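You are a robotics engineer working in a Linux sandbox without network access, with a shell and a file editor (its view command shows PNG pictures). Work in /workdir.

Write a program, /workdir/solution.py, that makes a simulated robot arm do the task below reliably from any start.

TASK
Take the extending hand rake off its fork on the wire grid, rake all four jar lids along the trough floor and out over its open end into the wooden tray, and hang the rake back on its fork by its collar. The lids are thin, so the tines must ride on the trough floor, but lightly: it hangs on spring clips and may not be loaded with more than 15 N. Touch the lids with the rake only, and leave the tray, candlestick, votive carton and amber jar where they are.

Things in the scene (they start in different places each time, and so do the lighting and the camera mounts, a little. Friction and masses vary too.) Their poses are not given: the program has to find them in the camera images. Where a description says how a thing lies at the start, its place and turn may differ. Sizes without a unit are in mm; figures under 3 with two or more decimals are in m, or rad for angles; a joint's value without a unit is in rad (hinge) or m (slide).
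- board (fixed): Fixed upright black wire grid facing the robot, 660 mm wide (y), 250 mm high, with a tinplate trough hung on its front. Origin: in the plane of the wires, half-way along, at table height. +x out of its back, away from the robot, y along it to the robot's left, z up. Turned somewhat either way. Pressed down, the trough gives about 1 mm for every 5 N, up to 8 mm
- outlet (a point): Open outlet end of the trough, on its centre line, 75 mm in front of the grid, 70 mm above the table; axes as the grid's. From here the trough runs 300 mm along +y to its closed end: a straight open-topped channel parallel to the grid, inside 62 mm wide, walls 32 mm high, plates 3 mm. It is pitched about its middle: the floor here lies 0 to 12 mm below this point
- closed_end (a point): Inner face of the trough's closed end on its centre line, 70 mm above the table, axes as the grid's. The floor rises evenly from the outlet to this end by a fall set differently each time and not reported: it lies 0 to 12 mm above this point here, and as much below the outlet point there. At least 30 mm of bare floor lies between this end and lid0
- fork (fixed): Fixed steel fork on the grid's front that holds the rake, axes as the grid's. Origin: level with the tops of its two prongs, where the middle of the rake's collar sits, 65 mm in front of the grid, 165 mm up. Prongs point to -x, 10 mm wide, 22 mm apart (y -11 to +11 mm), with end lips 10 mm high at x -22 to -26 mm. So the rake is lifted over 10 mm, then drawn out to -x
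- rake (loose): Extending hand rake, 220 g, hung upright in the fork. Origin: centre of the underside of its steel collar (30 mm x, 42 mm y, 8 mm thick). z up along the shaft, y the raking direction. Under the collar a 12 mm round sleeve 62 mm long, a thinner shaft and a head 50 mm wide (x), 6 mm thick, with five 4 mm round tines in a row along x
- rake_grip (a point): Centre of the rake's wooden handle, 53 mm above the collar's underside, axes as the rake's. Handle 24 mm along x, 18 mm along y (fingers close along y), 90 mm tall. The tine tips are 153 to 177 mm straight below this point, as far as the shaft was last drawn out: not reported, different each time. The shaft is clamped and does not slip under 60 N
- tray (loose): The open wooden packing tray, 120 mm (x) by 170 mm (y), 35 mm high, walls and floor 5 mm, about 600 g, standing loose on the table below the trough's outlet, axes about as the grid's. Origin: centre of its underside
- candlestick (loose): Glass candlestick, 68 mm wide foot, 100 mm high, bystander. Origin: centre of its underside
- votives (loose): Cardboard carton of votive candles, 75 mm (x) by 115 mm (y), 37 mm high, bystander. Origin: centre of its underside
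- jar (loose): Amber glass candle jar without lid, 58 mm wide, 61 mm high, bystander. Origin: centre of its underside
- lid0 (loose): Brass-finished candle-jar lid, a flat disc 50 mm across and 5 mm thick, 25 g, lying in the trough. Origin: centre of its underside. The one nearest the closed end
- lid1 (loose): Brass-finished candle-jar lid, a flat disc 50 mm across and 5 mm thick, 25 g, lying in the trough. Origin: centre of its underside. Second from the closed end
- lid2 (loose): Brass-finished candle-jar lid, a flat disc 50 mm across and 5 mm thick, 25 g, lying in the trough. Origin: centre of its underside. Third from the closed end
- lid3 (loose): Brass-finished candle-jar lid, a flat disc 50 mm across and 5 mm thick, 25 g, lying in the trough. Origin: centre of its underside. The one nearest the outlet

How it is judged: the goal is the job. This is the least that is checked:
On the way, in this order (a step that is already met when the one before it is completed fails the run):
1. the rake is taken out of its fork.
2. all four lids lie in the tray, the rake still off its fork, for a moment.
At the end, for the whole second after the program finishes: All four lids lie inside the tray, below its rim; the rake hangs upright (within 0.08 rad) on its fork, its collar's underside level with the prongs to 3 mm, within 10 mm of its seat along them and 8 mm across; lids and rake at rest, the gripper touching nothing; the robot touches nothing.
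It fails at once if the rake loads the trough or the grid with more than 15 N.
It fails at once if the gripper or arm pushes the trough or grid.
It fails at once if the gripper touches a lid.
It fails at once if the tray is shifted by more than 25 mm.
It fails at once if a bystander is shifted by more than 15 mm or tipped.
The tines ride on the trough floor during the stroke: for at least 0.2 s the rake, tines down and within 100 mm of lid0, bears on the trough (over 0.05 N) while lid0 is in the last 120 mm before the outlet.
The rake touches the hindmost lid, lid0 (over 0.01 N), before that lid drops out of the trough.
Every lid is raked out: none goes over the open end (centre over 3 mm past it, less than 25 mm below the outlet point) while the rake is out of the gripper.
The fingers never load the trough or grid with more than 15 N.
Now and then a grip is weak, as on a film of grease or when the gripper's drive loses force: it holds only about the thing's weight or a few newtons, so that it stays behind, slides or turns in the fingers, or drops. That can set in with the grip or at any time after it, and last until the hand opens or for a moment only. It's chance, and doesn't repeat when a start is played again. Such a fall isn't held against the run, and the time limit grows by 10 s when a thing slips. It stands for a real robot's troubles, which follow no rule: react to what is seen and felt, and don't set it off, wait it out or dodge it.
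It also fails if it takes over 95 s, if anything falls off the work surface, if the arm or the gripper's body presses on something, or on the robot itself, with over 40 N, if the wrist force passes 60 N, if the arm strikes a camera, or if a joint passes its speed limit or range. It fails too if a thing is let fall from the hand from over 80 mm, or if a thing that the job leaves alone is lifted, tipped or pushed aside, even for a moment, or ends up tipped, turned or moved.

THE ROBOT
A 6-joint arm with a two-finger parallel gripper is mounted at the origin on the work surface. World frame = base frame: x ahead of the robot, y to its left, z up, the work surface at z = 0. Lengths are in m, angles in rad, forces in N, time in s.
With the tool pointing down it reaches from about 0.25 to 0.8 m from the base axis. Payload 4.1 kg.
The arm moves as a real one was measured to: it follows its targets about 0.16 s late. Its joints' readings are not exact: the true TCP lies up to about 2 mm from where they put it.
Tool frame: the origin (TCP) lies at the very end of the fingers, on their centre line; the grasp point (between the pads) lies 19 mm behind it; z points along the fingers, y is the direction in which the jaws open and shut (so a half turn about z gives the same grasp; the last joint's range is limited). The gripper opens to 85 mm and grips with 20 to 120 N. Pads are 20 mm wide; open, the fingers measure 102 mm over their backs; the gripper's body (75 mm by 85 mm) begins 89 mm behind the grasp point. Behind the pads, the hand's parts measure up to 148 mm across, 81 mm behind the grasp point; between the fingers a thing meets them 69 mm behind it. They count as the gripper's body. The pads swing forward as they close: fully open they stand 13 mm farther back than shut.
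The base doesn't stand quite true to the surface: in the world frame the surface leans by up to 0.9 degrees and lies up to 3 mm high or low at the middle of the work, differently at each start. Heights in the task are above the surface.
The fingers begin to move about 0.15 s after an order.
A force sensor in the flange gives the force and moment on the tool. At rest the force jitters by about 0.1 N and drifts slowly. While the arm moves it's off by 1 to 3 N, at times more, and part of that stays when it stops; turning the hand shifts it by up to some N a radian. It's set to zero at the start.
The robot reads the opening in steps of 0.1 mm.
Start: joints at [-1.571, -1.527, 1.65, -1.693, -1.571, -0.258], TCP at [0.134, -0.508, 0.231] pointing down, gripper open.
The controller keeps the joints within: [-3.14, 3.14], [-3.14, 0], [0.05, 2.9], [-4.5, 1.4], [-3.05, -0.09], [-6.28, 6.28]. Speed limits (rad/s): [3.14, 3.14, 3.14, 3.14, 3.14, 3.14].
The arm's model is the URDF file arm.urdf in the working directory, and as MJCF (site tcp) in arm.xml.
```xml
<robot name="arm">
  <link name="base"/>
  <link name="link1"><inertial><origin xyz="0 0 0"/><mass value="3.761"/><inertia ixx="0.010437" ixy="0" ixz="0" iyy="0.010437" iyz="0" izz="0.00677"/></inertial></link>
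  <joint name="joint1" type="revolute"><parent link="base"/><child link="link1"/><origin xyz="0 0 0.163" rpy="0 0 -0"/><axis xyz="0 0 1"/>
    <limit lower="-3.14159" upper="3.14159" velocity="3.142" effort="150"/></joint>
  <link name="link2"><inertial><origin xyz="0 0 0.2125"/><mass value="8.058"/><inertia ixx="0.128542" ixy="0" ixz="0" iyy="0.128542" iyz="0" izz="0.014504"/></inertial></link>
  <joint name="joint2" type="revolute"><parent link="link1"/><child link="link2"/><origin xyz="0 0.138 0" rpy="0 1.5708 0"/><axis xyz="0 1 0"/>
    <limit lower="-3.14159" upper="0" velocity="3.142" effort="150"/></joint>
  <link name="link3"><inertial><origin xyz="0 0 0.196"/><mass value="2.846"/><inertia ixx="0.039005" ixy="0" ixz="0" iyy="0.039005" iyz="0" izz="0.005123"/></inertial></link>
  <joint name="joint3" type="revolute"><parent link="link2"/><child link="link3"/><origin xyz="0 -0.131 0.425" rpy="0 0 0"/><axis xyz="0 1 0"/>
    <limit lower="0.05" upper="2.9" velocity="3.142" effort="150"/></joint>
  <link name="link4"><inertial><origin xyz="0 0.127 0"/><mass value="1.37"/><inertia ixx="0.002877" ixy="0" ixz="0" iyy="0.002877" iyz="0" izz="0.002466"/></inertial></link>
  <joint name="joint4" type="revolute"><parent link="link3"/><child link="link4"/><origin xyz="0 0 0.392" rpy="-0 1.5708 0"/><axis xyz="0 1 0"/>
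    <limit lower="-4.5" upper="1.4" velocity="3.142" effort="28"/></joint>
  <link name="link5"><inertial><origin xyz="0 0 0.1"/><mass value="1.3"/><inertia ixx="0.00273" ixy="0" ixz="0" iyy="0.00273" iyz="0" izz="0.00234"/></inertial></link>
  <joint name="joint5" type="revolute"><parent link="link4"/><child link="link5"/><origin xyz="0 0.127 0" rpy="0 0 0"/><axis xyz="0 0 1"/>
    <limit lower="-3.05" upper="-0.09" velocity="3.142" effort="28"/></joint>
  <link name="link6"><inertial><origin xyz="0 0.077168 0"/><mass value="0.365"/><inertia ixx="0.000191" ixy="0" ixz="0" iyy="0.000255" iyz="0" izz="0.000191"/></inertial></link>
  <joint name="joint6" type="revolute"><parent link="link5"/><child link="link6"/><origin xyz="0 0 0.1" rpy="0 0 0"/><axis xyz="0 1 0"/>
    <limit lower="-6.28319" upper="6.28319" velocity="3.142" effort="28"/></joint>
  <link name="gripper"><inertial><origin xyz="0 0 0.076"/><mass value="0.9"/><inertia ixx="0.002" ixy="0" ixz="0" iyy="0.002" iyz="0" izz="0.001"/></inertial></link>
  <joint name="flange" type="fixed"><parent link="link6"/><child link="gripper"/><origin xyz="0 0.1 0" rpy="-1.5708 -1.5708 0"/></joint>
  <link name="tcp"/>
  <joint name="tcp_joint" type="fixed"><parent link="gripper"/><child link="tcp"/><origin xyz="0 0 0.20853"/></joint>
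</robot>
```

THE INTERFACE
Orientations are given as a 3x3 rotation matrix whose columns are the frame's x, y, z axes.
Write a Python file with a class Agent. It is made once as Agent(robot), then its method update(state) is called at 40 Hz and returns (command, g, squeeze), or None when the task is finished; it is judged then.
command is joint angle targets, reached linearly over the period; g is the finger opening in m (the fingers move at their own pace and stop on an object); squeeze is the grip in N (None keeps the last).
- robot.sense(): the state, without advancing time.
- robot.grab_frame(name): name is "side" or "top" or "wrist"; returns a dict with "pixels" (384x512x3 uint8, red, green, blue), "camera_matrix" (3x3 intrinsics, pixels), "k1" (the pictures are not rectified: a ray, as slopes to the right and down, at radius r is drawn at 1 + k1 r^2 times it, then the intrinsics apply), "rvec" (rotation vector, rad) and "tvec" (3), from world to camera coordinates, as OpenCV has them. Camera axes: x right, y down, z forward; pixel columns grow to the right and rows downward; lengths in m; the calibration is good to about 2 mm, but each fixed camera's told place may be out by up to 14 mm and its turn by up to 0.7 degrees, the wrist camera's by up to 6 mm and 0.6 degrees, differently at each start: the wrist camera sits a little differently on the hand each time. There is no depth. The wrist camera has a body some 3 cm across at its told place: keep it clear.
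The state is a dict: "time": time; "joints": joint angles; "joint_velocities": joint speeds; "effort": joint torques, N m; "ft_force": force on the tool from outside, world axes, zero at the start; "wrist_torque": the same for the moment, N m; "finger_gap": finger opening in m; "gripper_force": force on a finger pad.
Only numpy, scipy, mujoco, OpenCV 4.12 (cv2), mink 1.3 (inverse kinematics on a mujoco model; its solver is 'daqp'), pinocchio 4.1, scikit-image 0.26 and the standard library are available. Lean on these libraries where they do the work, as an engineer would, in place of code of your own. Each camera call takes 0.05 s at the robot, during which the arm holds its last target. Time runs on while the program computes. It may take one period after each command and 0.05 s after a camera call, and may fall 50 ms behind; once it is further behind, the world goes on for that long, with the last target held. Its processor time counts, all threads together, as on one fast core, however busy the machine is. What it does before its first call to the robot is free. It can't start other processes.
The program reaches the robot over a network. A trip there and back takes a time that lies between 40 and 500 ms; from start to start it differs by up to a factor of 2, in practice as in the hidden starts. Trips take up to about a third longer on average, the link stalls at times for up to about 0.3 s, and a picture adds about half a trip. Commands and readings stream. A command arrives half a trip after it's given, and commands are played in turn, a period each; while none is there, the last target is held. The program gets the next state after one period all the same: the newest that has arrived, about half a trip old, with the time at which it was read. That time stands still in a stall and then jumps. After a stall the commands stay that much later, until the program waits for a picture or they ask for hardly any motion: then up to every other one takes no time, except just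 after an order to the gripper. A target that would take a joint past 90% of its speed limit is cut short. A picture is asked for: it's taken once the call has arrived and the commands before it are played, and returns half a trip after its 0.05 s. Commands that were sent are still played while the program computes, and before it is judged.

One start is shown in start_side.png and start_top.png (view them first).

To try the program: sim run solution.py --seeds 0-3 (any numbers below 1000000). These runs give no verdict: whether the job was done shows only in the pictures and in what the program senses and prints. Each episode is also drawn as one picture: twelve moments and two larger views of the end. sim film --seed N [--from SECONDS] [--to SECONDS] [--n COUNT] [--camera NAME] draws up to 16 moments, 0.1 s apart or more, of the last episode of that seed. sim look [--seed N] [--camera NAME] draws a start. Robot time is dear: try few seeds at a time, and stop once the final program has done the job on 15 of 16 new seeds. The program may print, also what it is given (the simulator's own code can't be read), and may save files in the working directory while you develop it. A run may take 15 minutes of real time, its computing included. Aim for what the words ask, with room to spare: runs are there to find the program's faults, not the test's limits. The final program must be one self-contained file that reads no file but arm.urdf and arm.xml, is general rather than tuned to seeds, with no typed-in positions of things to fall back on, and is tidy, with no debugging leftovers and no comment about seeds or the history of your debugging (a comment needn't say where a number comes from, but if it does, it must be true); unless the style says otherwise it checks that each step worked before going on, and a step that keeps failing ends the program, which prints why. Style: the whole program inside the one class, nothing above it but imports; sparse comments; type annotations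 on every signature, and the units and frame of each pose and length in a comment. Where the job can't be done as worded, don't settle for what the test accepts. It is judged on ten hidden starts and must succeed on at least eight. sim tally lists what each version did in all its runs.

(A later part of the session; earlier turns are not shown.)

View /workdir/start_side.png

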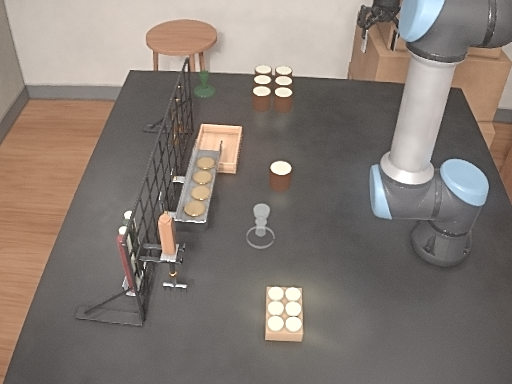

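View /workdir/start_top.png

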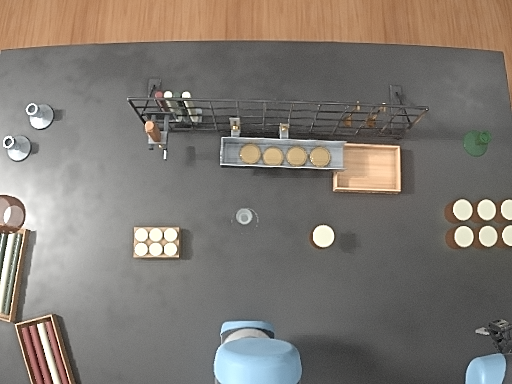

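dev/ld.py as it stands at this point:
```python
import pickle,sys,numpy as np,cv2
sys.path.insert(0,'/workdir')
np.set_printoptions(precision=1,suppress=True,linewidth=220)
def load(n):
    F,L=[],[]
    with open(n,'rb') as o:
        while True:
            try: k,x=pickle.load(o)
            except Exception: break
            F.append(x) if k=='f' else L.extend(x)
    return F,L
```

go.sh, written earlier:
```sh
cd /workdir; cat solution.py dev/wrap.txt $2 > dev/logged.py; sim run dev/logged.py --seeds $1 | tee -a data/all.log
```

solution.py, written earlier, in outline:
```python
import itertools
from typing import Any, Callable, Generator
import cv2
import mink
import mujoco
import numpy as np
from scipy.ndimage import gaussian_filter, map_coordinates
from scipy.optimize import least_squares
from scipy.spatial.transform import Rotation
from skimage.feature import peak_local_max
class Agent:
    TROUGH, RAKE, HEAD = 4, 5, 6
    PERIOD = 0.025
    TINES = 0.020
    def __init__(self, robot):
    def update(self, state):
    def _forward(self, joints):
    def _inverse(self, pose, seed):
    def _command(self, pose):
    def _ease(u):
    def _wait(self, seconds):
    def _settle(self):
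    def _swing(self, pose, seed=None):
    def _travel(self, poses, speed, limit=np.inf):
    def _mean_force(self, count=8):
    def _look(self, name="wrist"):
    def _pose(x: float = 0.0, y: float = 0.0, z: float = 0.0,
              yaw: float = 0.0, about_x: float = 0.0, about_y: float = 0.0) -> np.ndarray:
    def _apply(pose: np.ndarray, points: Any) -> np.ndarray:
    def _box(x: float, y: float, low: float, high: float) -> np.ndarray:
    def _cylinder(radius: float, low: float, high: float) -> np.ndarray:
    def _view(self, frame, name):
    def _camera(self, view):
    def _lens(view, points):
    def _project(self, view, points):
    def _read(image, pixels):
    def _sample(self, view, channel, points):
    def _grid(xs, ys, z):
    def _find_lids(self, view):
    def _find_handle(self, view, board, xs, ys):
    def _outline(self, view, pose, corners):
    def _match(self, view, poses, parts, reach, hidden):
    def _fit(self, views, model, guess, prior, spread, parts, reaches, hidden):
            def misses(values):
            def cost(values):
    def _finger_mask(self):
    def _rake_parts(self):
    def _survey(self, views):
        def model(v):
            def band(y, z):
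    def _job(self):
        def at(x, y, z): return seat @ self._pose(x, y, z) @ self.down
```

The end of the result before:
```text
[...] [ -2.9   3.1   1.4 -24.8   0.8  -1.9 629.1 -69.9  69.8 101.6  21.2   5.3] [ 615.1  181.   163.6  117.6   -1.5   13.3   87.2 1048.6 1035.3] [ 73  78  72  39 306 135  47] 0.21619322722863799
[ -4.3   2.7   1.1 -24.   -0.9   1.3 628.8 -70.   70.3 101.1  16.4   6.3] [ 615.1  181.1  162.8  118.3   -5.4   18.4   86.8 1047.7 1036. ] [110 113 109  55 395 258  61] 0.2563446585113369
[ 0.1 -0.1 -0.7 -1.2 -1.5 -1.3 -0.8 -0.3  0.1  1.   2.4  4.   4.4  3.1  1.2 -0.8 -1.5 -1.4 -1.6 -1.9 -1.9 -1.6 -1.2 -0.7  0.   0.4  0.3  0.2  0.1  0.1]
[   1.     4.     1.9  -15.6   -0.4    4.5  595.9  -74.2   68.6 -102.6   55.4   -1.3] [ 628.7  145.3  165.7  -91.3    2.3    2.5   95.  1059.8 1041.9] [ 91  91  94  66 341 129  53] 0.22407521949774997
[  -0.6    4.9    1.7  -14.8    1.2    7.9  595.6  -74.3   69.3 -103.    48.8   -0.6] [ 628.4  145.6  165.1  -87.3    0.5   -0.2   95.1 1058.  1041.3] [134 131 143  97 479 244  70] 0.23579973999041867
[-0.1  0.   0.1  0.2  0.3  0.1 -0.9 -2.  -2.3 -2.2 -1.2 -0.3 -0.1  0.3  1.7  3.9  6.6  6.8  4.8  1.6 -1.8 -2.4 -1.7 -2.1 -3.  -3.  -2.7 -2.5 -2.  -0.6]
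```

```bash
cd /workdir; bash dev/go.sh 0-1
```

```text
seed 0: ran (43.57 s, 0.47 s of it while the program computed)
  peaks (forces smoothed over 0.04 s; joint_speed as a share of its limit): {'wrist_N': 2.94, 'joint_speed': 0.61}
  printed:
    data/run_214048877.pk
    8.1583 [   2.8    5.2   -1.1  -27.2    1.6   -5.3  542.9   56.3   72.5 -121.3   67.3   -5.4   -2.8   84.3   -4.5   26.2    0.2  -36.     4.   -93.5  587.4  324.9  167.6 -147.4    4.3    2.2   98.9 1051.7 1039.9] [153 110 113  89 522 169  65]
    tip [-0.   0.  -0.1] 0.016614 78.67118239402771
    touch 22.85 0.0010499999999999568 [-0.1  0.6  2.7]
seed 1: ran (43.06 s, 0.47 s of it while the program computed)
  peaks (forces smoothed over 0.04 s; joint_speed as a share of its limit): {'wrist_N': 2.91, 'joint_speed': 0.6}
  printed:
    data/run_214048886.pk
    7.8417 [  -3.8    3.3    1.3  -23.5    0.7    0.2  629.1  -70.    70.   102.2   21.8    5.1   -4.2   83.2   -3.4   25.1    3.3  -32.7   -3.4  -96.9  615.1  181.1  163.3  125.1   -4.4   15.7   87.1 1047.7 1034.3] [124  99 104  83 478 157  67]
    tip [-0.   0.  -0.1] 0.016614 78.0190429023196
    touch 22.5583 0.0009749999999999568 [-0.  -0.3  3.3]
seed 0 drawn, picture: /workdir/pics/film_19_0.png
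seed 1 drawn, picture: /workdir/pics/film_19_1.png
2 run
```

```bash
cd /workdir; python3 -c "import matplotlib" ; python3 dev/ld.py; cat > dev/sh.py <<'E'
from ld import *
F,L=load(sys.argv[1]); F=[f for f in F if f['name']=='wrist' or len(sys.argv)>3][int(sys.argv[2]):][:12]
im=[cv2.putText(np.ascontiguousarray(f['pixels'][...,::-1]),'%.1f'%f['t'],(5,15),0,.5,(0,255,0)) for f in F]
while len(im)%3: im.append(im[0]*0)
cv2.imwrite('/workdir/data/v0.png',np.vstack([np.hstack(im[i:i+3]) for i in range(0,len(im),3)]))
E
cat > dev/pl.py <<'E'
from ld import *
ims=[]
for n in sys.argv[1:]:
    F,L=load(n); t=np.array([l[0]['time'] for l in L]); f=np.array([l[0]['ft_force'] for l in L]); m=np.array([l[0]['wrist_torque'] for l in L])
    i0=np.searchsorted(t,9); im=np.full((420,1700,3),255,np.uint8); sx=1700/(t[-1]-8)
    for k in range(-10,11,2): cv2.line(im,(0,210-20*k),(1700,210-20*k),(220,)*3); cv2.putText(im,str(k),(0,210-20*k),0,.4,(0,0,0))
    for k in range(8,int(t[-1]),2): cv2.putText(im,str(k),(int((k-8)*sx),415),0,.4,(0,0,0))
    def ln(t,y,c): cv2.polylines(im,[np.c_[(t-8)*sx,210-20*y].astype(np.int32)],False,c,1,cv2.LINE_AA)
    for j,c in enumerate([(0,0,255),(0,160,0),(255,0,0)]): ln(t,f[:,j]-f[i0,j],c)
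    ln(t,np.array([l[0]['gripper_force'] for l in L])/10,(0,0,0)); ln(t,np.array([l[0]['finger_gap'] for l in L])*1000-25,(0,160,200))
    tr=np.array([(l[0]['time'],l[2][1]) for l in L if l[2]])
    if len(tr): ln(tr[:,0],tr[:,1]*2000,(255,0,255))
    ims.append(im)
cv2.imwrite('/workdir/data/v1.png',np.vstack(ims))
E
python3 dev/sh.py data/run_214048877.pk 5; python3 dev/pl.py data/run_214048877.pk data/run_214048886.pk
```

View /workdir/data/v0.png

View /workdir/data/v1.png

View /workdir/pics/film_19_1.png

```text
Traceback (most recent call last):
  File "<string>", line 1, in <module>
    import matplotlib
ModuleNotFoundError: No module named 'matplotlib'
```

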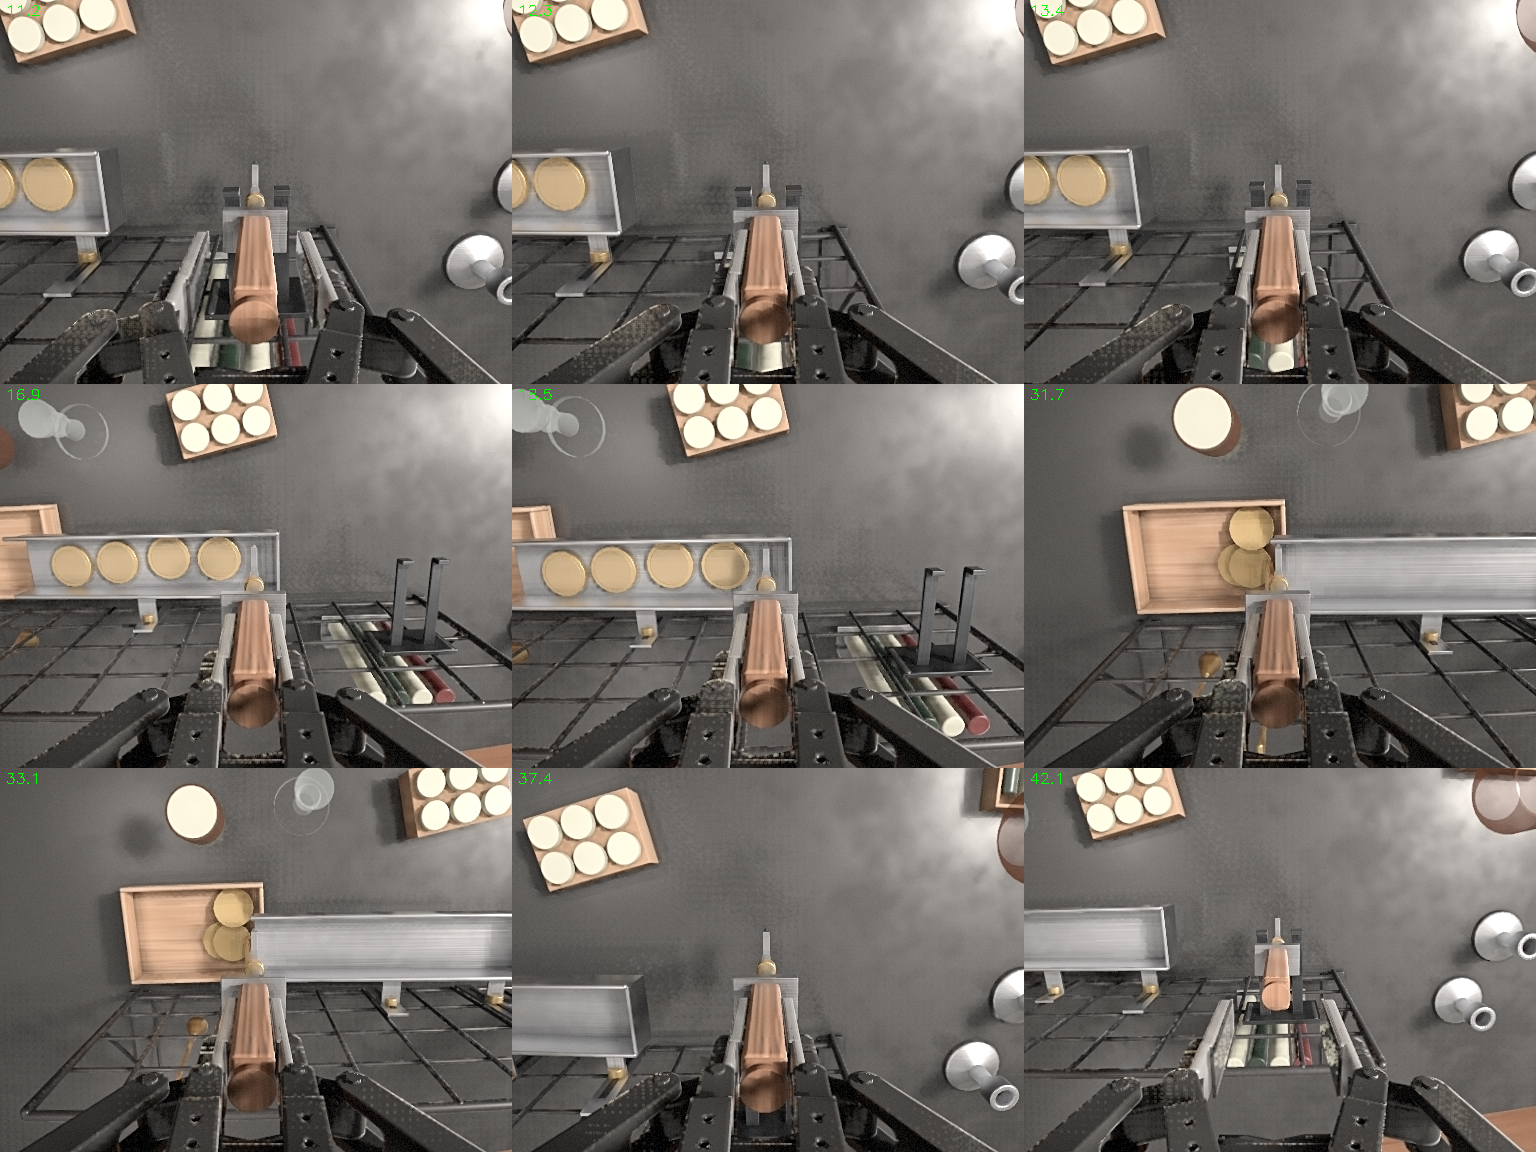

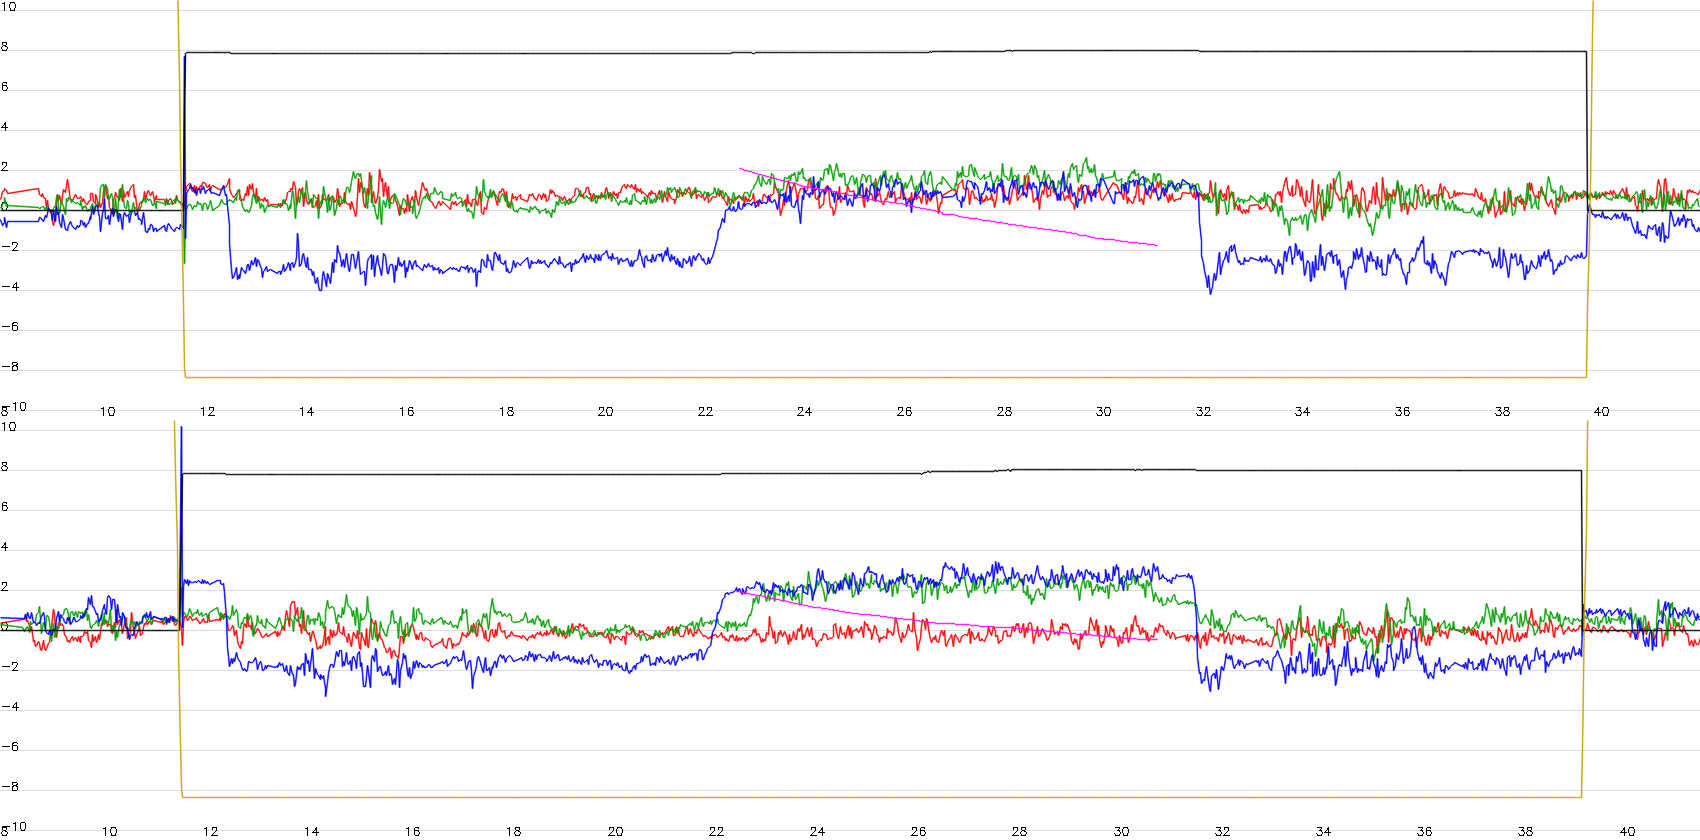

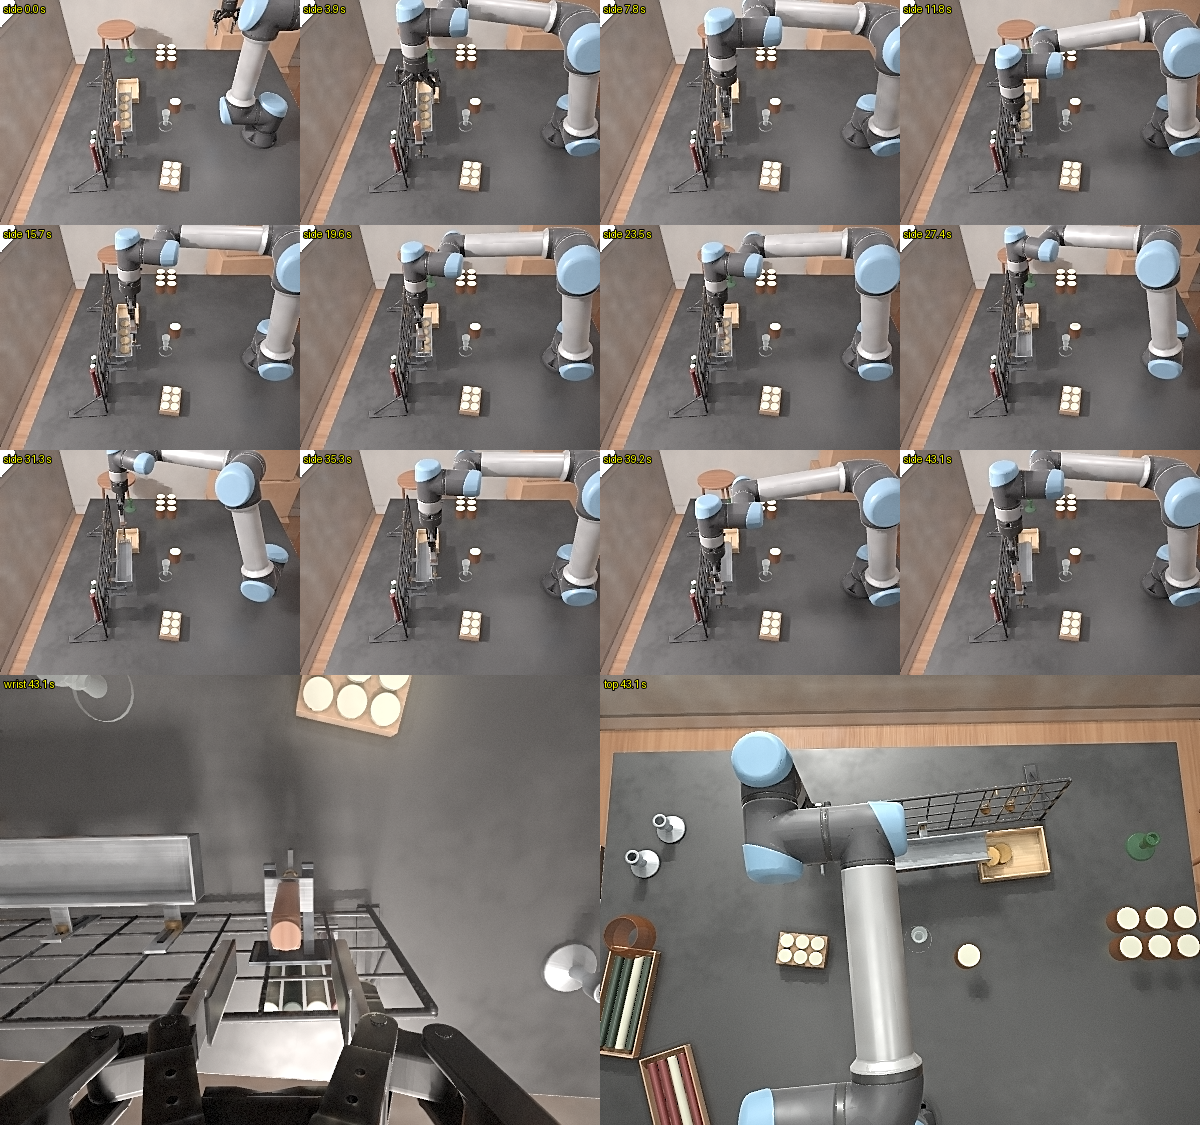

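```bash
cd /workdir; sim film --seed 1 --from 24.5 --to 32 --n 16 --camera wrist; python3 - <<'E'
import sys; sys.path.insert(0,'dev')
from ld import *
ims=[]
for n in ['214048877','214048886']:
    F,L=load(f'data/run_{n}.pk'); F=[f for f in F if f['name']=='wrist']
    ims.append(np.hstack([cv2.resize(f['pixels'][100:250,130:330,::-1],None,fx=4,fy=4,interpolation=cv2.INTER_CUBIC) for f in F[10:12]]))
cv2.imwrite('data/v0.png',np.vstack(ims))
E
```

View /workdir/data/v0.png

```text
picture: /workdir/pics/part_0_1.png
```

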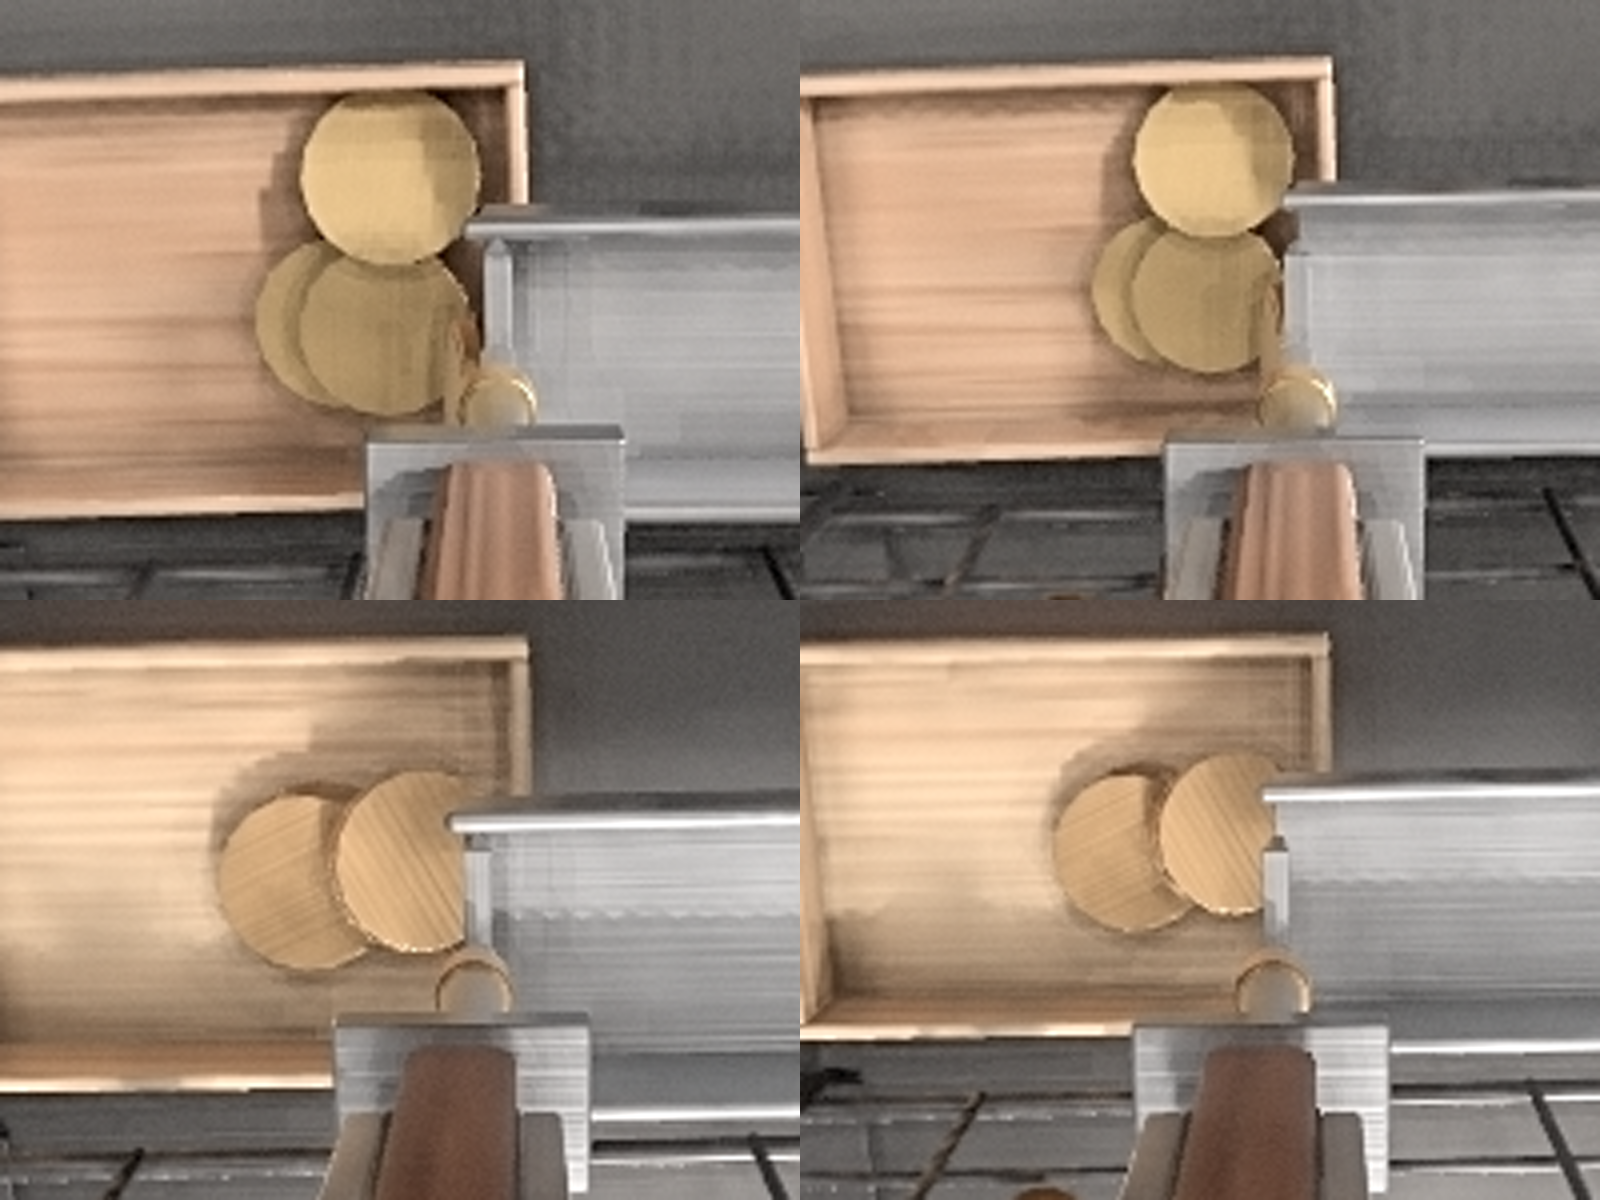

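View /workdir/pics/part_0_1.png

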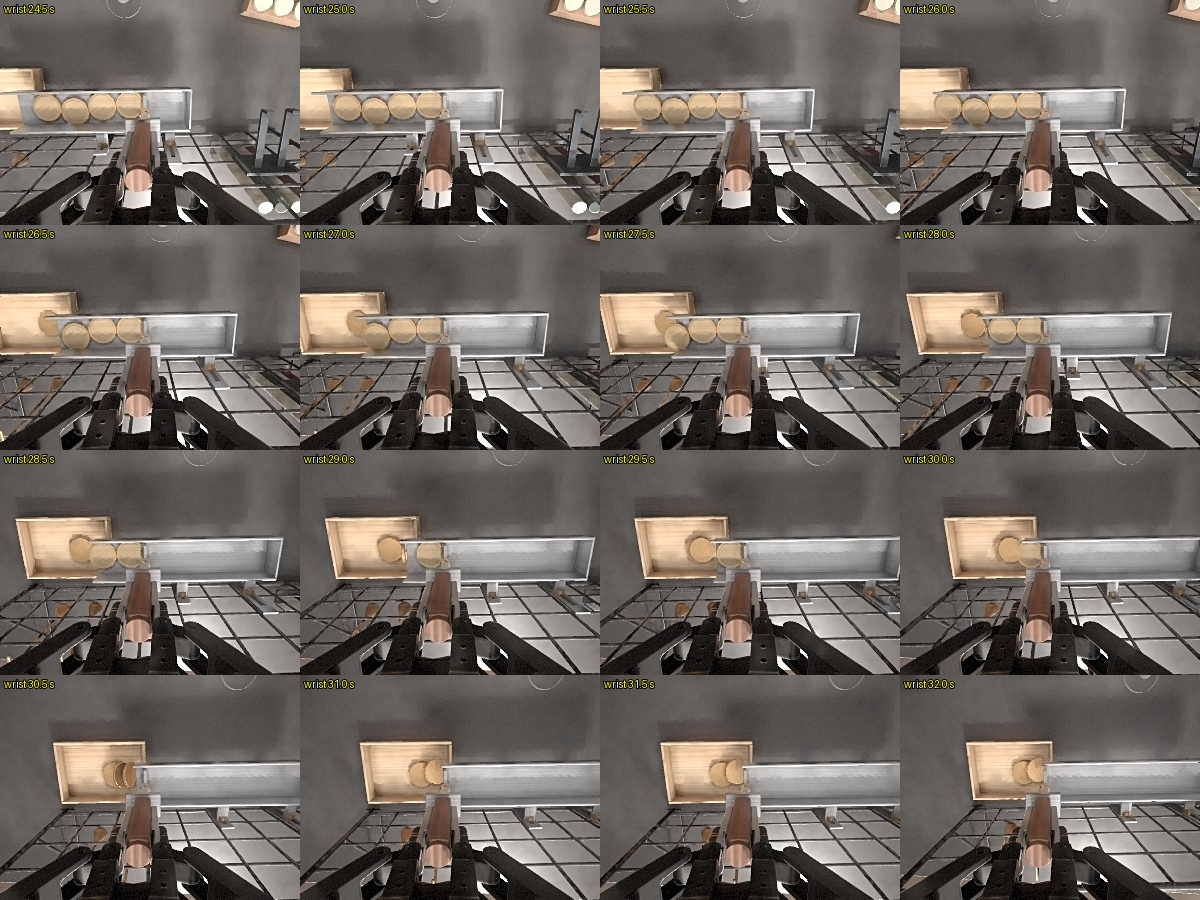

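```bash
cd /workdir; cat > dev/drop.py <<'E'
import mujoco,numpy as np,sys
from multiprocessing import Pool
def trial(a):
    v,seed=a; r=np.random.default_rng(seed); sl=r.uniform(0,.08); mu=r.uniform(.2,.6); ov=r.uniform(.008,.025); tx=r.uniform(-.015,.015)
    sr=r.choice([.004,.008,.015]); mt=r.uniform(.3,.8)
    ys=np.array([.085,.027,-.033,-.093])+r.uniform(-.003,.003,4)
    P=lambda x,y,z:f"{x} {y*np.cos(sl)-z*np.sin(sl)} {.07+y*np.sin(sl)+z*np.cos(sl)}"
    lids=''.join(f'<body pos="{P(r.uniform(-.005,.005),y,.0026)}" euler="{sl} 0 0"><freejoint/><geom type="cylinder" size=".025 .0025" mass=".025" friction="{mu}"/></body>' for y in ys)
    tines=''.join(f'<geom type="capsule" size=".002" fromto="{x} 0 .002 {x} 0 .014" contype="2" conaffinity="0"/>' for x in np.linspace(-.022,.022,5))
    m=mujoco.MjModel.from_xml_string(f'''<mujoco><compiler angle="radian"/><option timestep=".001" cone="elliptic" integrator="implicitfast"/><default><geom solref="{sr} 1" friction="{mu}" conaffinity="3"/></default><worldbody>
<geom type="plane" size="1 1 1" conaffinity="1"/><body pos="0 0 .07" euler="{sl} 0 0"><geom type="box" size=".034 .15 .0015" pos="0 0 -.0015" conaffinity="1"/><geom type="box" size=".0015 .15 .016" pos=".0325 0 .016" conaffinity="1"/><geom type="box" size=".0015 .15 .016" pos="-.0325 0 .016" conaffinity="1"/></body>
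<body pos="{tx} {-.235+ov} 0"><geom type="box" size=".06 .085 .0025" pos="0 0 .0025" friction="{mt}"/>'''+''.join(f'<geom type="box" size=".06 .0025 .0175" pos="0 {s*.0825} .0175" friction="{mt}"/><geom type="box" size=".0025 .085 .0175" pos="{s*.0575} 0 .0175" friction="{mt}"/>' for s in(-1,1))+f'''</body>
{lids}<body pos="{P(0,.128,0)}"><joint name="j" type="slide" axis="0 {-np.cos(sl)} {-np.sin(sl)}" armature="20"/>{tines}<geom type="box" size=".025 .003 .003" pos="0 0 .016" contype="2" conaffinity="0"/></body></worldbody><actuator><velocity joint="j" kv="3000"/></actuator></mujoco>''')
    d=mujoco.MjData(m); s=0; sp=0; end=.128+.148; A=max(.3,v*v/2/.022)
    while s<end:
        cap=v if s>.035 else .04
        sp=min(cap,sp+1*.005,np.sqrt(2*A*(end-s))+.003); s+=sp*.005; d.ctrl[0]=sp; mujoco.mj_step(m,d,5)
    d.ctrl[0]=0; mujoco.mj_step(m,d,2000)
    top=[];c=[];out=0
    for b in range(3,7):
        n=d.xmat[b].reshape(3,3)[:,2]; top.append(d.xpos[b,2]+.025*np.hypot(n[0],n[1])+.0025*abs(n[2])); c.append(d.xpos[b,2]); out|=abs(d.xpos[b,0]-tx)>.056 or abs(d.xpos[b,1]+.235-ov)>.08
    return max(top)>.035,max(c)>.033,out,d.xpos[3:7,1].mean()+.15
if __name__=='__main__':
  with Pool(4) as p:
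    for v in [.035,.06,.09,.12,.15,.18,.22,.26,.3,.36]:
        print(v,np.mean(p.map(trial,[(v,s) for s in range(120)]),0).round(3),flush=True)
E
time OMP_NUM_THREADS=1 python3 dev/drop.py
```

```text
0.035 [ 0.125  0.067  0.    -0.031]
0.06 [ 0.533  0.2    0.    -0.032]
0.09 [ 0.842  0.183  0.    -0.031]
0.12 [ 0.8    0.067  0.    -0.032]
0.15 [ 0.692  0.033  0.    -0.029]
0.18 [ 0.442  0.     0.    -0.026]
0.22 [ 0.208  0.     0.    -0.024]
0.26 [ 0.075  0.     0.    -0.027]
0.3 [ 0.025  0.     0.    -0.032]
0.36 [ 0.008  0.     0.    -0.041]

real	2m13.972s
user	8m16.744s
sys	0m0.142s
```

```bash
cd /workdir; python3 - <<'E'
s=open('dev/drop.py').read()
s=s.replace("end=.128+.148; A=max(.3,v*v/2/.022)","end=.128+(.148 if v<.1 else .123+v*v/2/1.5); A=1.5")
s=s.replace("cap=v if s>.035 else .04","cap=v if (v>.1 or s>.09) else .04").replace("sp+1*.005","sp+max(.5,v*v/2/.09)*.005").replace('timestep=".001"','timestep=".0016667"').replace("mj_step(m,d,5)","mj_step(m,d,3)").replace("2000","1000")
s=s.replace("[.035,.06,.09,.12,.15,.18,.22,.26,.3,.36]","[.012,.022,.3,.34,.38,.42,.48,.55]").replace("range(120)","range(200)")
open('dev/drop.py','w').write(s)
E
time OMP_NUM_THREADS=1 python3 dev/drop.py
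python3 - <<'E'
import sys; sys.path.insert(0,'dev')
from ld import *
from solution import Agent
from scipy.optimize import least_squares
from scipy import signal
a=Agent(None)
F,L=load('data/run_214048877.pk')
t=np.array([l[0]['time'] for l in L]); q=np.array([l[0]['joints'] for l in L]); c=np.array([l[1] for l in L[:-1]])
np.set_printoptions(precision=3)
print(np.unique(np.diff(t).round(3),return_counts=True))
for lo,hi in[(.3,3),(3.2,4.4),(4.6,6),(33.3,37)]:
  i=np.where((t>lo)&(t<hi))[0]
  for j in range(6):
    def res(p):
        tt=np.arange(t[i[0]],t[i[-1]],.002); u=np.interp(tt-p[0],t[i],c[i,j])-c[i[0],j]
        y=signal.lfilter([1-np.exp(-.002/p[1])],[1,-np.exp(-.002/p[1])],u)
        return np.interp(t[i],tt,y)+q[i[0],j]-q[i,j]
    r=least_squares(res,[.15,.05],bounds=([0,.001],[1,1])); print(lo,j,r.x,round(r.x.sum(),4),(np.abs(r.fun).max()*1000).round(2),np.ptp(c[i,j]).round(2))
E
```

```text
0.012 [ 0.11   0.035  0.    -0.031]
0.022 [ 0.12   0.085  0.    -0.031]
0.3 [ 0.045  0.     0.    -0.032]
0.34 [ 0.02   0.     0.    -0.038]
0.38 [ 0.015  0.     0.    -0.045]
0.42 [ 0.02   0.     0.    -0.051]
0.48 [ 0.03  0.    0.   -0.06]
0.55 [ 0.015  0.     0.    -0.072]
(array([0.   , 0.008, 0.017, 0.025, 0.033, 0.075, 0.092, 0.117, 0.133, 0.142, 0.15 , 0.158, 0.2  , 0.217, 0.617]), array([ 18,   1, 381, 800, 381,   1,   1,   1,   1,   4,   6,   1,   1,   1,   1]))
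0.3 0 [0.109 0.084] 0.1929 31.99 1.74
0.3 1 [0.14  0.064] 0.2041 3.21 0.28
0.3 2 [0.122 0.074] 0.1966 6.48 0.53
0.3 3 [0.104 0.089] 0.1936 4.52 0.26
0.3 4 [0.15 0.05] 0.2 0.27 0.0
0.3 5 [0.108 0.085] 0.1931 40.05 2.12
3.2 0 [0.301 0.001] 0.302 61.73 0.39
3.2 1 [0.333 0.001] 0.3348 41.51 0.2
3.2 2 [0.325 0.003] 0.3285 52.91 0.26
3.2 3 [0.306 0.001] 0.3074 11.33 0.07
3.2 4 [0.15 0.05] 0.2 0.14 0.0
3.2 5 [0.    0.224] 0.2235 61.96 0.72
4.6 0 [0.369 0.006] 0.3754 150.87 0.3
4.6 1 [0.359 0.016] 0.3758 76.7 0.09
4.6 2 [0.357 0.015] 0.3723 101.6 0.1
4.6 3 [0.323 0.014] 0.3376 24.83 0.01
4.6 4 [0.15 0.05] 0.2 0.17 0.0
4.6 5 [0.    0.001] 0.001 260.5 0.33
33.3 0 [0.136 0.084] 0.2198 1.24 0.77
33.3 1 [0.134 0.088] 0.2217 0.56 0.26
33.3 2 [0.131 0.09 ] 0.2214 0.76 0.32
33.3 3 [0.126 0.096] 0.2215 0.78 0.16
33.3 4 [0.15 0.05] 0.2 0.12 0.0
33.3 5 [0.131 0.089] 0.2198 1.23 0.77

real	2m40.969s
user	9m50.618s
sys	0m0.280s
```

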